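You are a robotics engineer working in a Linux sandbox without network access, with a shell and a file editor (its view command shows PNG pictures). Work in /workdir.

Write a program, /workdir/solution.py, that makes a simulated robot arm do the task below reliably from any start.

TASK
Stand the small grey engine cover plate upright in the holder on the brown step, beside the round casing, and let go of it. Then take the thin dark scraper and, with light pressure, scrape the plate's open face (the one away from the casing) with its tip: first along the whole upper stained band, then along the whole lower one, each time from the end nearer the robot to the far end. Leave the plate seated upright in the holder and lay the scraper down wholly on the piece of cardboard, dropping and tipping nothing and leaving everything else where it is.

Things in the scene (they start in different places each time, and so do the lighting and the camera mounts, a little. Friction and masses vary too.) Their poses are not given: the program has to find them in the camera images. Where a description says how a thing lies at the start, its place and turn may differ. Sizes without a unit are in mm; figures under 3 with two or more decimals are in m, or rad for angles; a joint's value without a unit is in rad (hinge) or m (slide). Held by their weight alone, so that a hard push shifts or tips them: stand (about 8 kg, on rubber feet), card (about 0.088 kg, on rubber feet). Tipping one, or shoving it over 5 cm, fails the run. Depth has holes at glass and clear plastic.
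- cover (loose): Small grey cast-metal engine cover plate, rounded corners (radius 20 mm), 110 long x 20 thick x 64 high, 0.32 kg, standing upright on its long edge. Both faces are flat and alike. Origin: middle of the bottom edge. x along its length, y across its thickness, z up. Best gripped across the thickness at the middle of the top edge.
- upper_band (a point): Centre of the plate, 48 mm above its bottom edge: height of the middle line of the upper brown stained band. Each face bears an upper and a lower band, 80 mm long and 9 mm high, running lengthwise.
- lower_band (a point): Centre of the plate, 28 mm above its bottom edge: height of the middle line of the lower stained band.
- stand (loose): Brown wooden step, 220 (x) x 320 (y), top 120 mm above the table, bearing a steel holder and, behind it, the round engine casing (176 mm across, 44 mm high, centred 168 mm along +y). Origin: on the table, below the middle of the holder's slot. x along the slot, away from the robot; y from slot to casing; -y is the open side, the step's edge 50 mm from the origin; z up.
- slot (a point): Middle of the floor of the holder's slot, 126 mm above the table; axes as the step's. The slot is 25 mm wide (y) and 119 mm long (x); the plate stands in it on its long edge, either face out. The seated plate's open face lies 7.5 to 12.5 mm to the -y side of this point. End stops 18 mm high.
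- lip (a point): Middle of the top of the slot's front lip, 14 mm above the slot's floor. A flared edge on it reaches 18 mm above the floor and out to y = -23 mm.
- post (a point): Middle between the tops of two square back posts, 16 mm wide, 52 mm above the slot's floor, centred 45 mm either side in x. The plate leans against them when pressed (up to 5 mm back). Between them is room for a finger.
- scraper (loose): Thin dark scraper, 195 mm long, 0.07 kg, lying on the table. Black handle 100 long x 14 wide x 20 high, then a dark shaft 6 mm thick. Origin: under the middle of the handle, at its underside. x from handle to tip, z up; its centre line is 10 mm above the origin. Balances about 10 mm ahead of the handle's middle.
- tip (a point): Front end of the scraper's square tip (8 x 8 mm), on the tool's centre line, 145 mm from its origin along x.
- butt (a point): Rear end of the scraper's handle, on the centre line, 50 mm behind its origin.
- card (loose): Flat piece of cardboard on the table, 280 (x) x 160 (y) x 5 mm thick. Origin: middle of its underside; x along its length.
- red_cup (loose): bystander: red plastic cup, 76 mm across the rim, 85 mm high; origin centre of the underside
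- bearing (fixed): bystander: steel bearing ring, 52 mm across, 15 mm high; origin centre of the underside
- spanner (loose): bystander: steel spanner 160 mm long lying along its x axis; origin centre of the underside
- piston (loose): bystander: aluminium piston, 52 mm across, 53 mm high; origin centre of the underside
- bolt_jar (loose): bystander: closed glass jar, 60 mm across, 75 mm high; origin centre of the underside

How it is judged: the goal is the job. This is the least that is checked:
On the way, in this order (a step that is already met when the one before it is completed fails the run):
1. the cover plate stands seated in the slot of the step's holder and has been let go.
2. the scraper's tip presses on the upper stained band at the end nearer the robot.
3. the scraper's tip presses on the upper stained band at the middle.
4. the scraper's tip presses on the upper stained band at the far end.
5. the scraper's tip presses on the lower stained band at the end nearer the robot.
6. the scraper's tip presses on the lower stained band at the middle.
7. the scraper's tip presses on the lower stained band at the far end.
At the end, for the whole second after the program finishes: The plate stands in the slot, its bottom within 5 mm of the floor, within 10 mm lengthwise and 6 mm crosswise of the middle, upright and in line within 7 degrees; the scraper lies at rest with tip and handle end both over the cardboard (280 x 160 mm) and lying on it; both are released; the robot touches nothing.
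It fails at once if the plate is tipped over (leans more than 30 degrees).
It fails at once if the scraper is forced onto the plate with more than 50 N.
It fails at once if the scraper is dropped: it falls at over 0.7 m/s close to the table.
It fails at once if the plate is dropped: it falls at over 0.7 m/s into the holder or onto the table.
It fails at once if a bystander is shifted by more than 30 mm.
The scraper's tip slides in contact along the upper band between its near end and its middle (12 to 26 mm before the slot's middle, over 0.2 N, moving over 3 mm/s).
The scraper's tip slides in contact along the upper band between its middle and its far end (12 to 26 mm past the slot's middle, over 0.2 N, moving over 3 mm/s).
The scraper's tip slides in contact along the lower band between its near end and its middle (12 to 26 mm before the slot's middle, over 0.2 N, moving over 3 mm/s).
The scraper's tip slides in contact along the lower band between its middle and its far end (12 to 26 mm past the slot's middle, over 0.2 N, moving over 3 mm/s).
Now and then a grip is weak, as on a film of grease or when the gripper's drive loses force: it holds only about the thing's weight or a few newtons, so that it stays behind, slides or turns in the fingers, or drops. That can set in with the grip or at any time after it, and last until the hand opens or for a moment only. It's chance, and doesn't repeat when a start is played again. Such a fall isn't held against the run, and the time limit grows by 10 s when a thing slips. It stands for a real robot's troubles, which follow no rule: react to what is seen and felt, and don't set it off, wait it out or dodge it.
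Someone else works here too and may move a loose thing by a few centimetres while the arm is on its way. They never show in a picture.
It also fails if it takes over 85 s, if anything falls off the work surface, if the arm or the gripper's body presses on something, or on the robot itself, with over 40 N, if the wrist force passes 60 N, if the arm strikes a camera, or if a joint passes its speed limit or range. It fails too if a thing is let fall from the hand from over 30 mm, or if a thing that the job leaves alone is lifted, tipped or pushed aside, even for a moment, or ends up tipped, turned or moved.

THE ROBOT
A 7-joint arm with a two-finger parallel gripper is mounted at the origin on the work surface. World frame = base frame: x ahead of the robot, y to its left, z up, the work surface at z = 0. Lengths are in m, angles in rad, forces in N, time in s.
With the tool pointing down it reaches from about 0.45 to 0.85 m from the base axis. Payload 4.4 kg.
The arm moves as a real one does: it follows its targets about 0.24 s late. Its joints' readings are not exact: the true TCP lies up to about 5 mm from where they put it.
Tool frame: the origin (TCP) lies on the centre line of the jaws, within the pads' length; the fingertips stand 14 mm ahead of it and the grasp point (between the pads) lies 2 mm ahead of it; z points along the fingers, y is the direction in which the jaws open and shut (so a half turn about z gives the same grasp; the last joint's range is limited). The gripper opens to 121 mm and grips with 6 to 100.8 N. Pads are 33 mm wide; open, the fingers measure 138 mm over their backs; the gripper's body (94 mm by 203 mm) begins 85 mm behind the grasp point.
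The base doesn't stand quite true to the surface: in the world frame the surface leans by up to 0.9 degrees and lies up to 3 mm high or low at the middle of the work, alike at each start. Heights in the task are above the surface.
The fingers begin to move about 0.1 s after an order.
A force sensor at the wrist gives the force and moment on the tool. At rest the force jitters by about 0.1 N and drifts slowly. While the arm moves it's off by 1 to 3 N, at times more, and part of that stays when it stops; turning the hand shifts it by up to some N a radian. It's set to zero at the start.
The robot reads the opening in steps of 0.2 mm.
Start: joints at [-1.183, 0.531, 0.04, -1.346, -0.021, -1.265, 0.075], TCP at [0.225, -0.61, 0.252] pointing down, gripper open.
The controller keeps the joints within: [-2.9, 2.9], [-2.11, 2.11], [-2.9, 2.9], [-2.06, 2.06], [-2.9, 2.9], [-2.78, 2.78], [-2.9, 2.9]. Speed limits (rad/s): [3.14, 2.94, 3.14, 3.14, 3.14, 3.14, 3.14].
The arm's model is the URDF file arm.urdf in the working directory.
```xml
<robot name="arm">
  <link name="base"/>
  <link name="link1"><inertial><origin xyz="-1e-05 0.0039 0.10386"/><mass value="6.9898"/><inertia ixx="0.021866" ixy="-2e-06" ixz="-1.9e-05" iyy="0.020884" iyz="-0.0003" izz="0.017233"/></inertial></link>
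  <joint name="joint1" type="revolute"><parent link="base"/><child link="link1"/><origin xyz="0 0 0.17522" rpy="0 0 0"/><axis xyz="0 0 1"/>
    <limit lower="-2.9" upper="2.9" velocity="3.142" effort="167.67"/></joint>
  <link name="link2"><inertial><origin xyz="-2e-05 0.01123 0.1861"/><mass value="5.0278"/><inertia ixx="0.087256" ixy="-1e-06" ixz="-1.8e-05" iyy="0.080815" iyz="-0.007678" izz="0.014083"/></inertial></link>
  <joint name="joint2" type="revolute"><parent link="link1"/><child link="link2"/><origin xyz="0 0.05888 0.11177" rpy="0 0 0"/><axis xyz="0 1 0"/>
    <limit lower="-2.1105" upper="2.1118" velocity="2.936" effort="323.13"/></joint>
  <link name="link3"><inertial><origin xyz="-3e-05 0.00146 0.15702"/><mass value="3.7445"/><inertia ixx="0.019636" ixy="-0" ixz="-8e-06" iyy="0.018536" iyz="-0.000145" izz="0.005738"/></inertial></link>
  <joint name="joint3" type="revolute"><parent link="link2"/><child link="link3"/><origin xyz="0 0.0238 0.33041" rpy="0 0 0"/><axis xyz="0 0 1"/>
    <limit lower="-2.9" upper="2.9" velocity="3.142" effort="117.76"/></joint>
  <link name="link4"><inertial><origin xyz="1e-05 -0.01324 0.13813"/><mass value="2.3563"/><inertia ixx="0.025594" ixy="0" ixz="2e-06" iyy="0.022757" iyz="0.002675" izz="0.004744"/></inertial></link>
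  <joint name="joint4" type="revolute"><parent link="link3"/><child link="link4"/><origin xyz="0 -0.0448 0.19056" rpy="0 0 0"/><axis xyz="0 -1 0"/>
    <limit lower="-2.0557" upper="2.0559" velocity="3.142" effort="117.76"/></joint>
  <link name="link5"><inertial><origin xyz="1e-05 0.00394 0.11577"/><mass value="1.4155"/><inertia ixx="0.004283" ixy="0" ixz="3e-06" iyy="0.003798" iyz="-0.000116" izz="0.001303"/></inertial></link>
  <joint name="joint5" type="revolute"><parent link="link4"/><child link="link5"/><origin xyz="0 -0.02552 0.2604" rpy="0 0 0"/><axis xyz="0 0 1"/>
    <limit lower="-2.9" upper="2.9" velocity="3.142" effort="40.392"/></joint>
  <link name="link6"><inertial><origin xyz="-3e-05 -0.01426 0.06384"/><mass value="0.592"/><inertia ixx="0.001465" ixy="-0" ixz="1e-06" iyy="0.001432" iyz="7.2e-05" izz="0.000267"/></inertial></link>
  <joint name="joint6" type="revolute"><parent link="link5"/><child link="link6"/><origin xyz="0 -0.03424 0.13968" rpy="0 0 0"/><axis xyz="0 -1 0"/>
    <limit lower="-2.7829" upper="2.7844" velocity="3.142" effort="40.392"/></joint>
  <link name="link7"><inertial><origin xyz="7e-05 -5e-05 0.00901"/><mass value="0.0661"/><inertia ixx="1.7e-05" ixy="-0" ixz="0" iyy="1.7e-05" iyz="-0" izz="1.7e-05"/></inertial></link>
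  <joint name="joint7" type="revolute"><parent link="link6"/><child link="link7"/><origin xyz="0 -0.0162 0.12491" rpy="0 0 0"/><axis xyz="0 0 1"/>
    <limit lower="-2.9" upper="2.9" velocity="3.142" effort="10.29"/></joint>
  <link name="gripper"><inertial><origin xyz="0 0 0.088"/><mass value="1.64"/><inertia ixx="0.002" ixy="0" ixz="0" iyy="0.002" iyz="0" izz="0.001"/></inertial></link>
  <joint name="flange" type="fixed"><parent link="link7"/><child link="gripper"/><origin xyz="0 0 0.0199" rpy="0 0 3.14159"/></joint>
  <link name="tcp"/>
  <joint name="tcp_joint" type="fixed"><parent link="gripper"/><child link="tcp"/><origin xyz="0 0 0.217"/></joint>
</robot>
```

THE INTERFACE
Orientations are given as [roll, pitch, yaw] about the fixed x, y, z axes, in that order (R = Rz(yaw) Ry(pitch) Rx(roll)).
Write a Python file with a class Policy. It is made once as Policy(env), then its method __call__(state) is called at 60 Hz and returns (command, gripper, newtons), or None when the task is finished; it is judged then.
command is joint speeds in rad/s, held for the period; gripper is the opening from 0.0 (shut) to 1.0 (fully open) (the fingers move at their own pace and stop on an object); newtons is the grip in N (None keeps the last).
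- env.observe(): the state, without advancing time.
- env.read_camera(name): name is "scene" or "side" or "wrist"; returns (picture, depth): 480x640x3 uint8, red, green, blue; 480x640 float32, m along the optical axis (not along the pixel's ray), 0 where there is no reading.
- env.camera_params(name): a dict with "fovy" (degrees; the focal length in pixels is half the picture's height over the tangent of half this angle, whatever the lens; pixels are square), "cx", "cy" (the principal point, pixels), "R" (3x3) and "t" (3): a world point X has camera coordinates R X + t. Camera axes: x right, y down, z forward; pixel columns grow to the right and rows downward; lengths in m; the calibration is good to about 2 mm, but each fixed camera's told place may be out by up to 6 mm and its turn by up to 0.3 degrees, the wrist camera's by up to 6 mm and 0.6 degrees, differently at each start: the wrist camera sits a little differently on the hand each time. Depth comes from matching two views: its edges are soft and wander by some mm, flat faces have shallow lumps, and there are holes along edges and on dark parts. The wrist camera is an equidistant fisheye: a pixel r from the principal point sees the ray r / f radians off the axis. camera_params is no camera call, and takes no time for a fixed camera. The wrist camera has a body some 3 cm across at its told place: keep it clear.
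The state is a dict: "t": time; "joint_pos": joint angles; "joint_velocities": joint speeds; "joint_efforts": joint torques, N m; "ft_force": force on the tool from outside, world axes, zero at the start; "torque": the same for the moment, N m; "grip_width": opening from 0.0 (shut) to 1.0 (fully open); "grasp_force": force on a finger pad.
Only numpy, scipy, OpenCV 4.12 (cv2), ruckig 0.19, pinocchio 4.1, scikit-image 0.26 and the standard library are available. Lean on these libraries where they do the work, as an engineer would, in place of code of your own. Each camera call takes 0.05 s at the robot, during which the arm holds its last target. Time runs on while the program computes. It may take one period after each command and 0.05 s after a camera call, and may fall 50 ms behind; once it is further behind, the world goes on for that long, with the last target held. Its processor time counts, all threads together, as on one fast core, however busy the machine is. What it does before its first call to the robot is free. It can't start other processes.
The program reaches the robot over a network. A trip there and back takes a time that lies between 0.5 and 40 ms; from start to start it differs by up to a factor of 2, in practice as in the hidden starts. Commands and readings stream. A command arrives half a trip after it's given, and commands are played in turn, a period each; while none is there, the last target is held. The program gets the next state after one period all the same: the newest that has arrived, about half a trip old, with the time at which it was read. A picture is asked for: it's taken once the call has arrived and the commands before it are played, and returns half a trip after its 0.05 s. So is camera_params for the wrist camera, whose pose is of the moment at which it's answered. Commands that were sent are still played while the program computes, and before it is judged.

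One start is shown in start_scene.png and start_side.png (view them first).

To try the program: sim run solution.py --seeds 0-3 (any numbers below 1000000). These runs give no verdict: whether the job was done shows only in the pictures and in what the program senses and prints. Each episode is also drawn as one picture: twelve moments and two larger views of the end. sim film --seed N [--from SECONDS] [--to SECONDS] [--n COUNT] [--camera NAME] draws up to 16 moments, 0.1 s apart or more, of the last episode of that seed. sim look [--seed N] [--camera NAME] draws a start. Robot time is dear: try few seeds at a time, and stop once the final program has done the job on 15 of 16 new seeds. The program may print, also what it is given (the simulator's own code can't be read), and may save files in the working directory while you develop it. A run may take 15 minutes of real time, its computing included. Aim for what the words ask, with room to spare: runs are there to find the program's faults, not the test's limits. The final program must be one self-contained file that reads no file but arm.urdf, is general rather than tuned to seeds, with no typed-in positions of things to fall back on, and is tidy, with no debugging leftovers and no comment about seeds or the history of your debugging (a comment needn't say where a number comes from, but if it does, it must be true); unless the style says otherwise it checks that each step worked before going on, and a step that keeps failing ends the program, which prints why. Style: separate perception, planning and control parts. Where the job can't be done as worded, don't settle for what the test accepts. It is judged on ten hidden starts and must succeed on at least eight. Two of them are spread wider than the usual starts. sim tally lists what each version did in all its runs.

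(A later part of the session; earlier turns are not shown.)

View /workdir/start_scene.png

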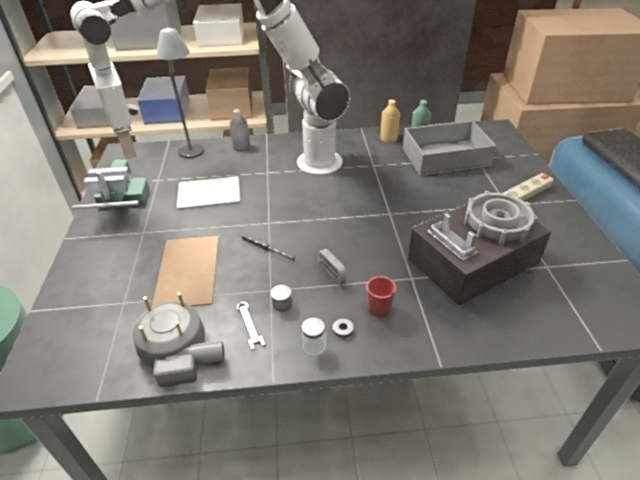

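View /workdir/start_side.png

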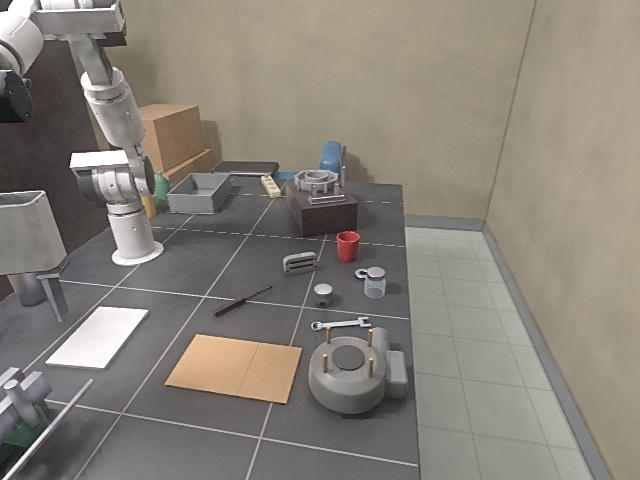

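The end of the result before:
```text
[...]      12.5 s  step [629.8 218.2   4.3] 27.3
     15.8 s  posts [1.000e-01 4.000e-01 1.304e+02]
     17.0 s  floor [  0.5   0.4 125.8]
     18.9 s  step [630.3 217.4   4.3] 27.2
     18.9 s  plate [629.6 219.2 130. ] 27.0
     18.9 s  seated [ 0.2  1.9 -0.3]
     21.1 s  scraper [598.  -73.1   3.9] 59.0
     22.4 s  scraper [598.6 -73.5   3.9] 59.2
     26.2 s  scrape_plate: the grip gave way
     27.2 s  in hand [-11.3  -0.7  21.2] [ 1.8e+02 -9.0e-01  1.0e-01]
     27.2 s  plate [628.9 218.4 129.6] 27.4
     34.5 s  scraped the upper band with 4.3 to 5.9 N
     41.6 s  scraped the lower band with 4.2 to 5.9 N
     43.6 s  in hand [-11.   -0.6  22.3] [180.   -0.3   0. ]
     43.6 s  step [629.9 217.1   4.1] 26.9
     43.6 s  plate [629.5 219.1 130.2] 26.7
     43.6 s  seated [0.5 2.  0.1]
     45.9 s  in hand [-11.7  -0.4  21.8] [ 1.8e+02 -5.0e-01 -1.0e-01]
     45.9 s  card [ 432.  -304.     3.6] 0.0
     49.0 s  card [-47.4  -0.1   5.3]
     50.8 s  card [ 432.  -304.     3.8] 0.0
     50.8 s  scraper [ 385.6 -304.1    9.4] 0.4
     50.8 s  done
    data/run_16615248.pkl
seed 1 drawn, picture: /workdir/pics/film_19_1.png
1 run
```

View /workdir/pics/film_19_1.png

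```bash
cd /workdir; python3 -c "
exec(open('dev/ld.py').read())
d,k,V=load();trace(d,k,25.5,26.6,3);print();trace(d,k,16.4,17.4,3);print();trace(d,k,29,42,9);print();trace(d,k,47.5,49.6,6);show(V[-4:],(0,.25))
print([(round(l[0]['t'],1),l[0]['ft_force']) for l in d['log'] if np.linalg.norm(l[0]['ft_force'])>11][::3])"
```

View /workdir/pics/a.png

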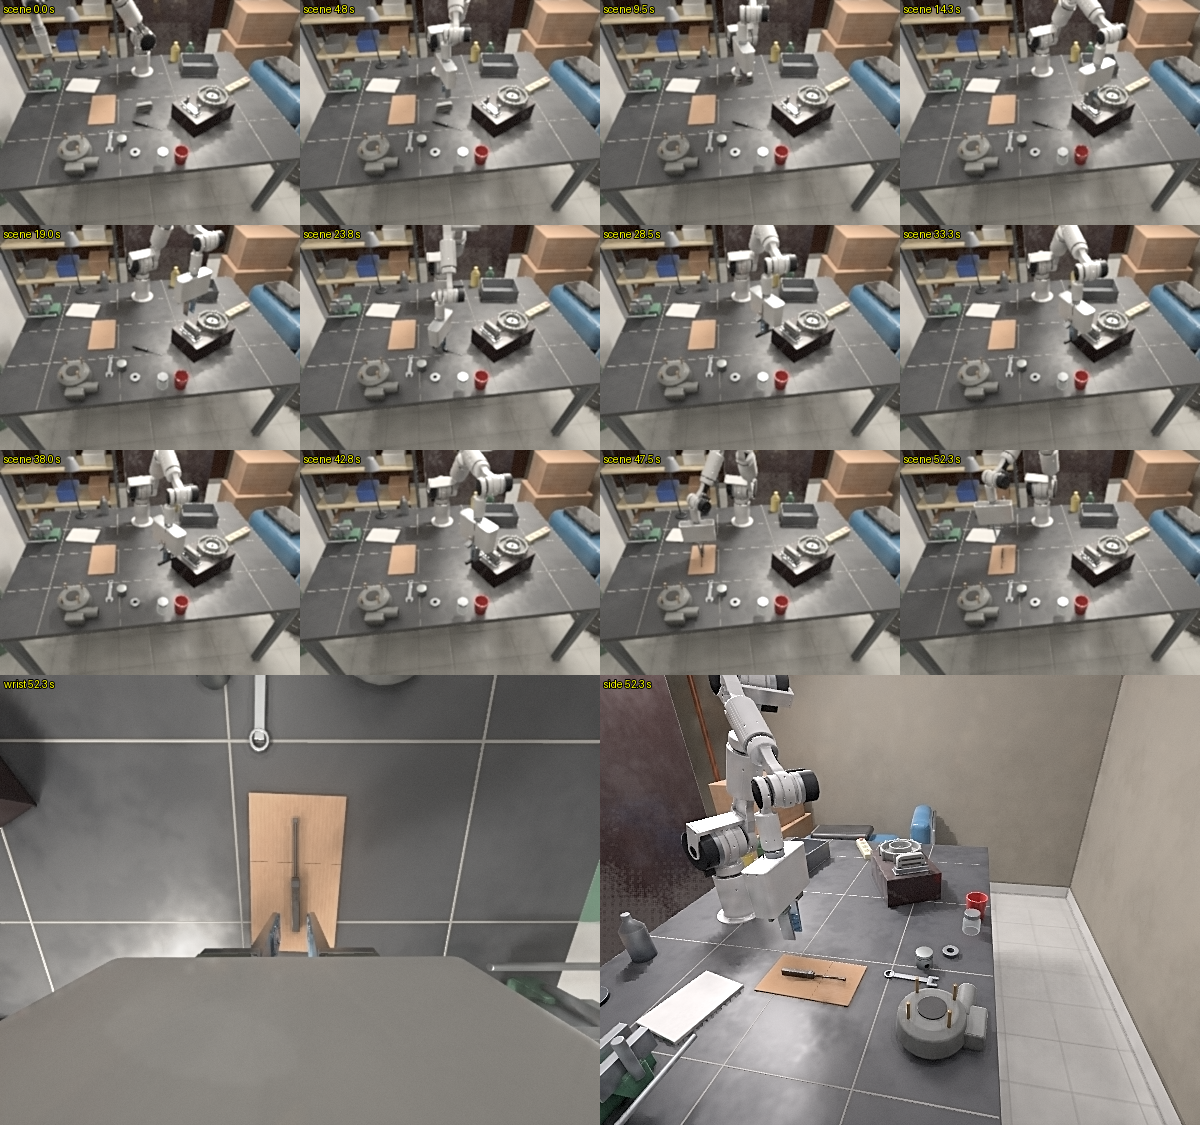

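```text
25.51 [606.55 -64.25 186.26] [-2.54 -0.14 68.86] F [ 0.28  2.51 -2.2 ] M [ 0.01 -0.02  0.03] w 13.8 g 45.0
25.56 [606.78 -64.27 203.56] [-1.83  1.95 55.2 ] F [ 0.21  1.76 -0.14] M [ 0.02 -0.01  0.03] w 13.8 g 45.0
25.61 [606.8  -64.21 218.57] [ 0.25  6.65 41.8 ] F [0.34 2.27 1.11] M [ 0.04 -0.01  0.02] w 13.8 g 45.0
25.66 [606.73 -64.1  230.85] [ 3.9  14.9  30.28] F [-0.05  1.34  0.77] M [-0.02  0.02  0.01] w 13.8 g 45.0
25.71 [606.84 -63.51 240.42] [ 8.75 26.53 21.59] F [ 0.26 -0.72  0.31] M [-0.08  0.05  0.01] w 13.8 g 45.0
25.76 [607.48 -61.52 247.53] [14.15 40.56 15.59] F [-1.36  0.64 -0.5 ] M [-0.13  0.08  0.03] w 13.8 g 45.0
25.81 [609.03 -57.38 252.71] [19.1  55.47 11.72] F [-1.81  0.83 -0.29] M [-0.17  0.08  0.03] w 13.8 g 45.0
25.86 [611.67 -50.57 256.77] [22.82 69.68  9.07] F [-0.69  0.71  0.69] M [-0.2   0.08  0.02] w 13.8 g 45.0
25.91 [615.51 -40.85 260.06] [24.74 81.8   7.22] F [ 0.35  0.47 -0.56] M [-0.18  0.07  0.01] w 14.0 g 19.0
25.96 [620.32 -28.23 262.67] [24.16 87.81  5.82] F [-0.73 -0.38  1.86] M [-0.14  0.04  0.01] w 14.0 g 5.9
26.01 [625.73 -13.1  264.77] [21.46 86.24  4.58] F [-1.37  1.03  1.05] M [-0.08  0.05  0.02] w 13.8 g 45.3
26.06 [631.18   3.68 266.45] [17.61 78.33  3.47] F [4.22 1.26 0.08] M [ 0.   -0.03  0.02] w 13.8 g 45.0
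26.11 [636.14  20.75 267.77] [13.46 66.03  2.44] F [ 1.98  3.29 -0.51] M [ 0.11 -0.07  0.03] w 13.8 g 45.0
26.16 [640.23  36.72 268.78] [ 9.57 51.21  1.51] F [ 0.41  1.87 -1.42] M [ 0.17 -0.07  0.03] w 13.8 g 45.0
26.21 [643.31  50.71 269.52] [ 6.5  37.28  0.77] F [ 1.92  4.22 -1.37] M [ 0.25 -0.06  0.02] w 13.8 g 45.0
26.26 [645.45  61.98 270.06] [ 4.5  26.92  0.29] F [ 1.14  3.13 -1.33] M [ 0.25 -0.06  0.03] w 13.8 g 45.0
26.31 [646.89  70.24 270.5 ] [ 3.55 21.7   0.04] F [ 1.14  3.75 -1.95] M [ 0.2  -0.03  0.03] w 13.8 g 45.0
26.36 [647.83  76.06 270.93] [ 3.48 21.55 -0.03] F [-0.92  2.7  -1.39] M [ 0.13 -0.02  0.01] w 13.8 g 45.0
26.41 [648.54  80.46 271.38] [ 3.79 24.42 -0.03] F [-2.09  1.22 -1.47] M [0.06 0.01 0.02] w 13.8 g 45.0
26.46 [649.24  84.48 271.87] [ 4.08 27.98 -0.06] F [-1.13  2.62 -1.33] M [0.   0.01 0.03] w 13.8 g 45.0
26.51 [650.04  88.87 272.4 ] [ 4.07 30.23 -0.17] F [-1.49  1.75 -1.78] M [-0.02  0.03  0.03] w 13.8 g 45.0
26.56 [650.93  93.98 272.9 ] [ 3.66 29.49 -0.4 ] F [-2.37  1.1  -2.15] M [-0.01  0.01  0.02] w 13.8 g 45.0

16.41 [631.38 219.52 175.48] [-0.08 -0.06 -2.19] F [ 0.67  0.2  -3.26] M [-0.31 -0.2  -0.06] w 19.9 g 45.0
16.46 [631.36 219.49 175.1 ] [-0.06 -0.04 -2.11] F [ 0.65  0.37 -3.54] M [-0.28 -0.19 -0.03] w 19.9 g 45.0
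16.51 [631.34 219.48 174.74] [-0.04 -0.03 -2.05] F [ 0.42  0.16 -3.67] M [-0.28 -0.19 -0.04] w 19.9 g 45.0
16.56 [631.33 219.48 174.4 ] [-0.03 -0.02 -2.01] F [ 0.65  0.56 -3.88] M [-0.26 -0.17 -0.04] w 19.9 g 45.0
16.61 [631.33 219.47 174.07] [-0.03 -0.02 -1.98] F [ 0.69  0.59 -3.33] M [-0.26 -0.18 -0.04] w 19.9 g 45.0
16.66 [631.32 219.47 173.75] [-0.02 -0.02 -1.96] F [ 0.52  0.8  -3.24] M [-0.27 -0.19 -0.02] w 19.9 g 45.0
16.71 [631.33 219.46 173.46] [-0.03 -0.   -1.97] F [ 0.41  0.95 -3.4 ] M [-0.2  -0.16 -0.02] w 19.9 g 45.0
16.76 [631.32 219.46 173.14] [-0.02 -0.   -1.95] F [ 0.48  0.61 -3.18] M [-0.27 -0.18 -0.06] w 19.9 g 45.0
16.81 [631.34 219.47 172.84] [-0.04 -0.02 -1.95] F [ 0.46  0.7  -3.22] M [-0.28 -0.18 -0.04] w 19.9 g 45.0
16.86 [631.46 219.53 172.66] [-0.15 -0.07 -2.07] F [ 0.85  1.01 -1.12] M [-0.24 -0.13 -0.04] w 19.9 g 45.0
16.91 [631.61 219.61 172.57] [-0.31 -0.15 -2.28] F [ 0.96  0.74 -0.45] M [-0.24 -0.15 -0.06] w 19.9 g 45.0
16.96 [631.65 219.63 172.51] [-0.01  0.01  0.02] F [-0.13  0.68  3.51] M [-0.26  0.08 -0.05] w 19.9 g 45.0
17.01 [631.67 219.63 172.5 ] [-0.02  0.    0.04] F [-0.86  0.62  4.65] M [-0.27  0.2  -0.07] w 19.9 g 45.0
17.06 [631.67 219.64 172.5 ] [-0.03 -0.    0.03] F [-0.85  0.51  4.85] M [-0.26  0.19 -0.06] w 19.9 g 45.0
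17.11 [631.72 219.82 172.38] [-0.08 -0.18  0.15] F [0.01 1.64 0.42] M [ 0.01 -0.02  0.03] w 23.4 g 0.0
17.16 [631.64 219.98 172.3 ] [ 0.   -0.34  0.23] F [0.04 2.   0.32] M [ 0.03 -0.01  0.04] w 29.9 g 0.0
17.21 [631.62 220.04 172.29] [ 0.02 -0.4   0.24] F [-0.17  2.24  0.16] M [ 0.02 -0.    0.02] w 33.9 g 0.0
17.26 [631.62 220.04 172.28] [ 0.02 -0.4   0.25] F [-0.12  1.75  0.05] M [ 0.02 -0.02  0.03] w 35.2 g 0.0
17.31 [631.62 220.03 172.28] [ 0.02 -0.39  0.25] F [ 0.06  2.05 -0.02] M [ 0.02 -0.02  0.04] w 35.7 g 0.0
17.36 [631.62 220.04 172.29] [ 0.02 -0.4   0.25] F [0.18 1.91 0.31] M [ 0.02 -0.01  0.03] w 35.8 g 0.0

29.01 [664.33  65.16 189.22] [-2.09  3.76 -0.27] F [-0.53  2.33 -0.36] M [ 0.02  0.01 -0.  ] w 13.8 g 45.0
29.16 [663.03  67.99 189.51] [-0.79  0.93 -0.57] F [-0.96  2.43 -1.07] M [0.03 0.01 0.  ] w 13.8 g 45.0
29.31 [662.57  68.56 189.5 ] [-0.33  0.36 -0.56] F [-1.35  1.65 -0.55] M [0.01 0.02 0.02] w 13.8 g 45.0
29.46 [662.42  68.64 189.4 ] [-0.29  0.5  -0.46] F [-1.07  1.74 -0.55] M [0.   0.01 0.02] w 13.8 g 45.0
29.61 [662.3   68.78 189.38] [-0.52  1.03 -0.43] F [-0.92  1.67 -0.47] M [-0.02 -0.02  0.02] w 13.8 g 45.0
29.76 [662.04  69.27 189.39] [-0.6   1.2  -0.45] F [-1.35  1.51 -1.  ] M [0.   0.01 0.  ] w 13.8 g 45.0
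29.91 [661.72  69.93 189.42] [-0.63  1.2  -0.48] F [-0.99  1.46 -0.81] M [-0.   -0.    0.01] w 13.8 g 45.0
30.06 [661.38  70.6  189.43] [-0.64  1.2  -0.48] F [-1.19  1.56 -0.38] M [0.   0.   0.03] w 13.8 g 45.0
30.21 [661.04  71.26 189.42] [-0.64  1.21 -0.47] F [-1.28  1.96 -1.03] M [0.01 0.   0.01] w 13.8 g 45.0
30.36 [660.72  71.88 189.43] [-0.67  1.25 -0.49] F [-0.93  1.67 -0.81] M [-0.08 -0.03  0.02] w 13.8 g 45.0
30.51 [660.57  72.09 189.51] [-0.69  1.38 -0.57] F [ 0.21 -0.49 -0.8 ] M [-0.61 -0.24  0.04] w 13.8 g 45.0
30.66 [660.5   72.12 189.61] [-0.64  1.38 -0.67] F [ 0.87 -1.66 -0.7 ] M [-0.92 -0.45  0.01] w 13.8 g 45.0
30.81 [660.47  72.14 189.65] [-0.29  1.49 -0.7 ] F [ 1.43 -2.74 -0.39] M [-1.18 -0.6  -0.  ] w 13.8 g 45.0
30.96 [660.47  72.16 189.66] [ 1.59  2.38 -0.71] F [ 1.72 -2.9  -0.6 ] M [-1.22 -0.62  0.01] w 13.8 g 45.0
31.11 [661.22  72.54 189.92] [ 4.07  3.6  -0.97] F [ 0.26 -3.21 -1.42] M [-1.32 -0.34  0.17] w 13.8 g 45.0
31.26 [663.57  73.73 189.97] [ 5.08  4.1  -1.03] F [ 0.06 -3.36 -0.35] M [-1.26 -0.32  0.18] w 13.8 g 45.0
31.41 [666.6   75.26 189.9 ] [ 5.4   4.24 -0.96] F [ 0.15 -3.76 -0.05] M [-1.25 -0.33  0.18] w 13.8 g 45.0
31.56 [669.85  76.91 189.86] [ 5.51  4.28 -0.92] F [ 0.25 -3.22 -0.13] M [-1.24 -0.34  0.18] w 13.8 g 45.0
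31.71 [673.17  78.59 189.86] [ 5.54  4.28 -0.91] F [-0.45 -3.18 -1.1 ] M [-1.24 -0.33  0.17] w 13.8 g 45.0
31.86 [676.5   80.28 189.84] [ 5.56  4.26 -0.9 ] F [-0.58 -3.57 -0.41] M [-1.21 -0.31  0.18] w 13.8 g 45.0
32.01 [679.85  81.98 189.85] [ 5.55  4.26 -0.9 ] F [-0.31 -3.43 -0.73] M [-1.21 -0.34  0.16] w 13.8 g 45.0
32.16 [683.2   83.67 189.84] [ 5.56  4.25 -0.9 ] F [-0.16 -3.37 -1.03] M [-1.21 -0.32  0.16] w 13.8 g 45.0
32.31 [686.55  85.37 189.84] [ 5.56  4.24 -0.9 ] F [-0.15 -3.04 -0.38] M [-1.18 -0.33  0.16] w 13.8 g 45.0
32.46 [689.89  87.08 189.85] [ 5.56  4.23 -0.91] F [-0.37 -2.79 -0.28] M [-1.22 -0.33  0.17] w 13.8 g 45.0
32.61 [693.28  88.79 189.81] [ 5.52  4.21 -0.87] F [-0.04 -3.5  -0.85] M [-1.18 -0.32  0.17] w 13.8 g 45.0
32.76 [696.62  90.47 189.81] [ 5.53  4.21 -0.87] F [-0.73 -2.97  0.03] M [-1.19 -0.31  0.17] w 13.8 g 45.0
32.91 [699.99  92.2  189.81] [ 5.51  4.18 -0.86] F [ 0.28 -2.86  0.11] M [-1.21 -0.33  0.17] w 13.8 g 45.0
33.06 [703.34  93.9  189.8 ] [ 5.5   4.18 -0.85] F [-0.6  -3.5  -0.44] M [-1.21 -0.32  0.17] w 13.8 g 45.0
33.21 [706.68  95.6  189.8 ] [ 5.5   4.17 -0.85] F [-0.08 -3.48 -0.45] M [-1.23 -0.32  0.16] w 13.8 g 45.0
33.36 [710.05  97.31 189.8 ] [ 5.49  4.13 -0.85] F [-0.17 -3.35 -0.71] M [-1.22 -0.33  0.17] w 13.8 g 45.0
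33.51 [713.42  99.01 189.76] [ 5.47  4.11 -0.82] F [-0.38 -3.3  -0.48] M [-1.24 -0.32  0.17] w 13.8 g 45.0
33.66 [716.76 100.72 189.76] [ 5.47  4.11 -0.81] F [ 0.25 -2.7  -0.59] M [-1.21 -0.32  0.16] w 13.8 g 45.0
33.81 [720.1  102.42 189.76] [ 5.47  4.12 -0.82] F [ 0.17 -2.82 -1.14] M [-1.22 -0.32  0.15] w 13.8 g 45.0
33.96 [723.47 104.13 189.75] [ 5.39  4.06 -0.81] F [ 0.24 -3.81 -0.96] M [-1.21 -0.33  0.15] w 13.8 g 45.0
34.11 [726.76 105.8  189.72] [ 4.17  3.38 -0.78] F [-0.34 -3.09 -1.09] M [-1.18 -0.33  0.16] w 13.8 g 45.0
34.26 [729.38 107.13 189.63] [ 2.01  2.23 -0.68] F [-0.1  -3.46 -0.14] M [-1.21 -0.33  0.17] w 13.8 g 45.0
34.41 [730.74 107.82 189.54] [ 0.67  1.49 -0.6 ] F [-0.54 -3.05 -0.63] M [-1.18 -0.31  0.18] w 13.8 g 45.0
34.56 [731.24 108.08 189.62] [ 0.24  1.08 -0.68] F [-0.04 -3.34 -0.42] M [-1.21 -0.34  0.16] w 13.8 g 45.0
34.71 [731.48 108.19 189.68] [ 2.83 -4.42 -0.74] F [-0.6  -3.13 -0.7 ] M [-1.07 -0.3   0.15] w 13.8 g 45.0
34.86 [732.63 108.34 189.63] [ 4.26 -9.59 -0.68] F [-1.2   1.75 -0.85] M [0.06 0.03 0.02] w 13.8 g 45.0
35.01 [735.03 104.25 189.2 ] [ 1.19 -5.95 -0.45] F [-1.88  0.58 -0.39] M [-0.01 -0.01  0.03] w 13.8 g 45.0
35.16 [735.84 100.61 188.95] [-9.52 -7.87 -3.02] F [-0.83  1.13  0.09] M [ 0.   -0.06  0.01] w 13.8 g 45.0
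35.31 [730.46  96.25 186.16] [-27.11 -15.85  -6.74] F [ 0.58  1.87 -0.75] M [ 0.03 -0.09  0.01] w 13.8 g 45.0
35.46 [714.98  87.36 182.05] [-35.75 -19.15  -9.4 ] F [-0.05  3.    0.69] M [ 0.02 -0.08  0.02] w 13.8 g 45.0
35.61 [694.03  76.01 177.12] [-26.87 -13.61  -7.83] F [-1.42  0.49  0.25] M [-0.02  0.03  0.02] w 13.8 g 45.0
35.76 [677.22  67.4  173.35] [-12.55  -3.14  -4.4 ] F [-1.58  1.16 -0.74] M [-0.05  0.08  0.02] w 13.8 g 45.0
35.91 [669.2   64.71 170.99] [-6.88  4.06 -2.04] F [-1.7   1.58  0.01] M [-0.01  0.02  0.01] w 13.8 g 45.0
36.06 [665.08  66.18 169.6 ] [-2.84  2.74 -0.65] F [-1.23  1.6  -0.89] M [0.   0.03 0.02] w 13.8 g 45.0
36.21 [663.33  68.17 169.29] [-1.09  0.75 -0.34] F [-1.25  1.65 -1.11] M [0.03 0.01 0.02] w 13.8 g 45.0
36.36 [662.71  68.85 169.24] [-0.47  0.07 -0.3 ] F [-1.39  1.74 -0.52] M [0.02 0.02 0.01] w 13.8 g 45.0
36.51 [662.48  68.8  169.31] [-0.28  0.19 -0.36] F [-1.37  1.52 -0.59] M [0.01 0.01 0.01] w 13.8 g 45.0
36.66 [662.37  68.86 169.35] [-0.51  0.8  -0.41] F [-1.4   1.33 -0.61] M [ 0.   -0.    0.02] w 13.8 g 45.0
36.81 [662.12  69.26 169.37] [-0.61  1.07 -0.43] F [-1.43  1.41 -0.83] M [-0.01  0.01  0.02] w 13.8 g 45.0
36.96 [661.81  69.88 169.41] [-0.64  1.11 -0.47] F [-1.23  1.6  -0.05] M [-0.   -0.01  0.02] w 13.8 g 45.0
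37.11 [661.47  70.53 169.41] [-0.65  1.12 -0.47] F [-1.23  1.7  -0.46] M [-0.    0.02  0.02] w 13.8 g 45.0
37.26 [661.13  71.2  169.41] [-0.66  1.12 -0.47] F [-1.55  1.77 -0.66] M [-0.    0.01  0.03] w 13.8 g 45.0
37.41 [660.78  71.85 169.41] [-0.65  1.14 -0.46] F [-0.89  2.04 -0.5 ] M [-0.01 -0.01  0.03] w 13.8 g 45.0
37.56 [660.59  72.06 169.48] [-0.68  1.33 -0.54] F [-0.26  0.   -0.56] M [-0.46 -0.19  0.03] w 13.8 g 45.0
37.71 [660.51  72.07 169.59] [-0.61  1.37 -0.64] F [ 0.25 -1.53 -0.97] M [-0.8  -0.38  0.04] w 13.8 g 45.0
37.86 [660.49  72.1  169.63] [-0.57  1.34 -0.68] F [ 1.25 -2.53 -0.65] M [-1.07 -0.53 -0.  ] w 13.8 g 45.0
38.01 [660.48  72.11 169.64] [ 0.57  1.85 -0.69] F [ 1.65 -3.25 -0.74] M [-1.18 -0.61  0.  ] w 13.8 g 45.0
38.16 [660.72  72.24 169.77] [ 3.12  3.09 -0.82] F [-0.11 -3.32 -1.06] M [-1.32 -0.33  0.18] w 13.8 g 45.0
38.31 [662.4   73.1  169.99] [ 4.8   3.9  -1.04] F [ 0.14 -4.22 -0.8 ] M [-1.32 -0.3   0.17] w 13.8 g 45.0
38.46 [665.24  74.54 169.93] [ 5.31  4.12 -0.99] F [ 0.07 -2.77 -0.63] M [-1.26 -0.33  0.17] w 13.8 g 45.0
38.61 [668.42  76.14 169.88] [ 5.49  4.21 -0.93] F [ 0.33 -3.31 -0.95] M [-1.23 -0.34  0.17] w 13.8 g 45.0
38.76 [671.72  77.8  169.86] [ 5.54  4.25 -0.91] F [ 0.26 -3.47  0.31] M [-1.23 -0.32  0.18] w 13.8 g 45.0
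38.91 [675.05  79.5  169.86] [ 5.56  4.22 -0.91] F [-0.07 -3.23 -0.84] M [-1.23 -0.33  0.18] w 13.8 g 45.0
39.06 [678.39  81.2  169.85] [ 5.56  4.23 -0.91] F [-0.39 -2.95 -1.18] M [-1.22 -0.33  0.18] w 13.8 g 45.0
39.21 [681.74  82.89 169.85] [ 5.55  4.24 -0.9 ] F [-0.35 -2.68 -0.6 ] M [-1.21 -0.31  0.16] w 13.8 g 45.0
39.36 [685.08  84.59 169.85] [ 5.54  4.26 -0.91] F [-0.34 -2.73 -0.89] M [-1.22 -0.33  0.16] w 13.8 g 45.0
39.51 [688.42  86.29 169.86] [ 5.54  4.28 -0.91] F [-0.01 -3.37 -0.45] M [-1.21 -0.34  0.17] w 13.8 g 45.0
39.66 [691.76  87.98 169.86] [ 5.55  4.28 -0.91] F [ 0.08 -3.32 -0.88] M [-1.21 -0.32  0.17] w 13.8 g 45.0
39.81 [695.11  89.67 169.86] [ 5.54  4.29 -0.92] F [ 0.16 -2.62 -0.45] M [-1.22 -0.32  0.16] w 13.8 g 45.0
39.96 [698.45  91.37 169.86] [ 5.55  4.28 -0.91] F [ 0.04 -3.78 -0.91] M [-1.19 -0.32  0.18] w 13.8 g 45.0
40.11 [701.79  93.08 169.86] [ 5.56  4.25 -0.91] F [-0.62 -3.17 -1.02] M [-1.2  -0.32  0.15] w 13.8 g 45.0
40.26 [705.16  94.79 169.86] [ 5.52  4.26 -0.92] F [-0.05 -2.67 -0.29] M [-1.23 -0.33  0.18] w 13.8 g 45.0
40.41 [708.52  96.5  169.83] [ 5.5   4.24 -0.89] F [ 0.38 -3.4  -0.08] M [-1.23 -0.32  0.19] w 13.8 g 45.0
40.56 [711.86  98.19 169.83] [ 5.52  4.24 -0.89] F [ 0.06 -3.82 -0.89] M [-1.21 -0.32  0.16] w 13.8 g 45.0
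40.71 [715.21  99.89 169.83] [ 5.52  4.22 -0.89] F [-0.21 -3.38 -1.24] M [-1.21 -0.31  0.17] w 13.8 g 45.0
40.86 [718.56 101.6  169.84] [ 5.51  4.21 -0.89] F [-0.04 -2.91 -0.46] M [-1.21 -0.31  0.17] w 13.8 g 45.0
41.01 [721.93 103.32 169.82] [ 5.48  4.19 -0.87] F [ 0.54 -2.63 -0.49] M [-1.23 -0.33  0.17] w 13.8 g 45.0
41.16 [725.27 105.   169.81] [ 4.92  3.91 -0.86] F [ 0.51 -2.92 -0.43] M [-1.19 -0.32  0.18] w 13.8 g 45.0
41.31 [728.28 106.54 169.73] [ 3.03  2.9  -0.79] F [ 0.86 -3.02 -0.47] M [-1.19 -0.31  0.18] w 13.8 g 45.0
41.46 [730.2  107.51 169.65] [ 1.15  1.9  -0.7 ] F [-0.27 -3.48  0.55] M [-1.19 -0.32  0.17] w 13.8 g 45.0
41.61 [731.   107.92 169.66] [ 0.37  1.47 -0.71] F [-0.15 -3.   -0.54] M [-1.19 -0.33  0.17] w 13.8 g 45.0
41.76 [731.3  108.07 169.72] [ 1.2  -0.83 -0.78] F [-0.28 -3.15 -0.41] M [-1.2  -0.34  0.16] w 13.8 g 45.0
41.91 [731.85 108.25 169.81] [ 4.44 -8.32 -0.86] F [-1.32  0.28 -0.24] M [-0.39 -0.12  0.06] w 13.8 g 45.0

47.51 [ 395.97 -304.3    43.34] [ 0.05 -0.14 -6.88] F [ 1.48  1.39 -0.58] M [ 0.   -0.02  0.02] w 13.8 g 45.0
47.61 [ 396.29 -304.56   40.18] [-0.26  0.12 -3.71] F [ 0.78  0.73 -0.9 ] M [ 0.01 -0.02  0.01] w 13.8 g 45.0
47.71 [ 396.57 -304.71   38.89] [-0.55  0.27 -2.43] F [ 0.74  1.25 -0.57] M [-0.01 -0.03  0.01] w 13.8 g 45.0
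47.81 [ 396.6  -304.72   38.18] [-0.58  0.29 -1.72] F [ 0.7   1.36 -0.08] M [ 0.01 -0.02  0.04] w 13.8 g 45.0
47.91 [ 396.5  -304.68   37.67] [-0.48  0.25 -1.21] F [ 0.62  1.48 -0.46] M [ 0.01 -0.01  0.02] w 13.8 g 45.0
48.01 [ 396.37 -304.64   37.31] [-0.35  0.2  -1.38] F [ 1.06  1.39 -0.03] M [ 0.02 -0.01  0.03] w 13.8 g 45.0
48.11 [ 396.32 -304.62   37.  ] [-0.29  0.18 -1.88] F [ 0.81  1.19 -0.38] M [-0.01 -0.01  0.03] w 13.8 g 45.0
48.21 [ 396.26 -304.61   36.47] [-0.24  0.17 -2.15] F [ 1.52  1.47 -0.46] M [-0.   -0.02  0.03] w 13.8 g 45.0
48.31 [ 396.2  -304.58   35.76] [-0.18  0.14 -2.23] F [ 0.4   1.38 -0.38] M [ 0.03 -0.01  0.02] w 13.8 g 45.0
48.41 [ 396.15 -304.57   34.98] [-0.13  0.13 -2.25] F [ 0.87  1.23 -0.05] M [ 0.02 -0.    0.05] w 13.8 g 45.0
48.51 [ 396.13 -304.56   34.19] [-0.11  0.13 -2.26] F [ 0.7  1.4 -0.4] M [ 0.01 -0.02  0.01] w 13.8 g 45.0
48.61 [ 396.13 -304.56   33.4 ] [-0.11  0.13 -2.27] F [ 0.22  0.91 -0.38] M [-0.    0.01  0.02] w 13.8 g 45.0
48.71 [ 396.14 -304.56   32.61] [-0.11  0.12 -2.28] F [ 0.7   1.02 -0.46] M [ 0.02 -0.    0.03] w 13.8 g 45.0
48.81 [ 396.14 -304.57   31.82] [-0.12  0.13 -2.29] F [ 0.51  1.04 -0.53] M [ 0.02 -0.02  0.02] w 13.8 g 45.0
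48.91 [ 396.14 -304.56   31.02] [-0.12  0.12 -2.29] F [ 0.9   1.25 -0.3 ] M [ 0.01 -0.01  0.03] w 13.8 g 45.0
49.01 [ 396.13 -304.58   30.73] [0.01 0.   0.06] F [ 0.75  3.3  17.93] M [ 0.66 -0.04  0.01] w 13.8 g 45.0
49.11 [ 396.08 -304.62   30.6 ] [0.06 0.04 0.19] F [ 0.12  1.33 -0.87] M [0.06 0.05 0.03] w 15.6 g 0.0
49.21 [ 396.14 -304.76   30.6 ] [0.   0.19 0.19] F [0.46 0.94 0.47] M [0.03 0.   0.01] w 26.9 g 0.0
49.31 [ 396.14 -304.77   30.6 ] [0.   0.19 0.19] F [0.83 0.96 0.29] M [ 0.02 -0.02  0.02] w 29.5 g 0.0
49.41 [ 396.13 -304.77   30.6 ] [0.01 0.2  0.38] F [0.68 1.07 0.18] M [ 0.02 -0.01  0.02] w 29.8 g 0.0
49.51 [ 396.1  -304.88   30.71] [0.04 0.31 5.15] F [0.75 0.75 0.25] M [ 0.01 -0.01  0.02] w 29.8 g 0.0
[(49.0, array([-0.2 ,  2.8 , 14.96])), (49.0, array([ 0.75,  3.3 , 17.93])), (49.1, array([ 0.92,  3.36, 17.24]))]
```

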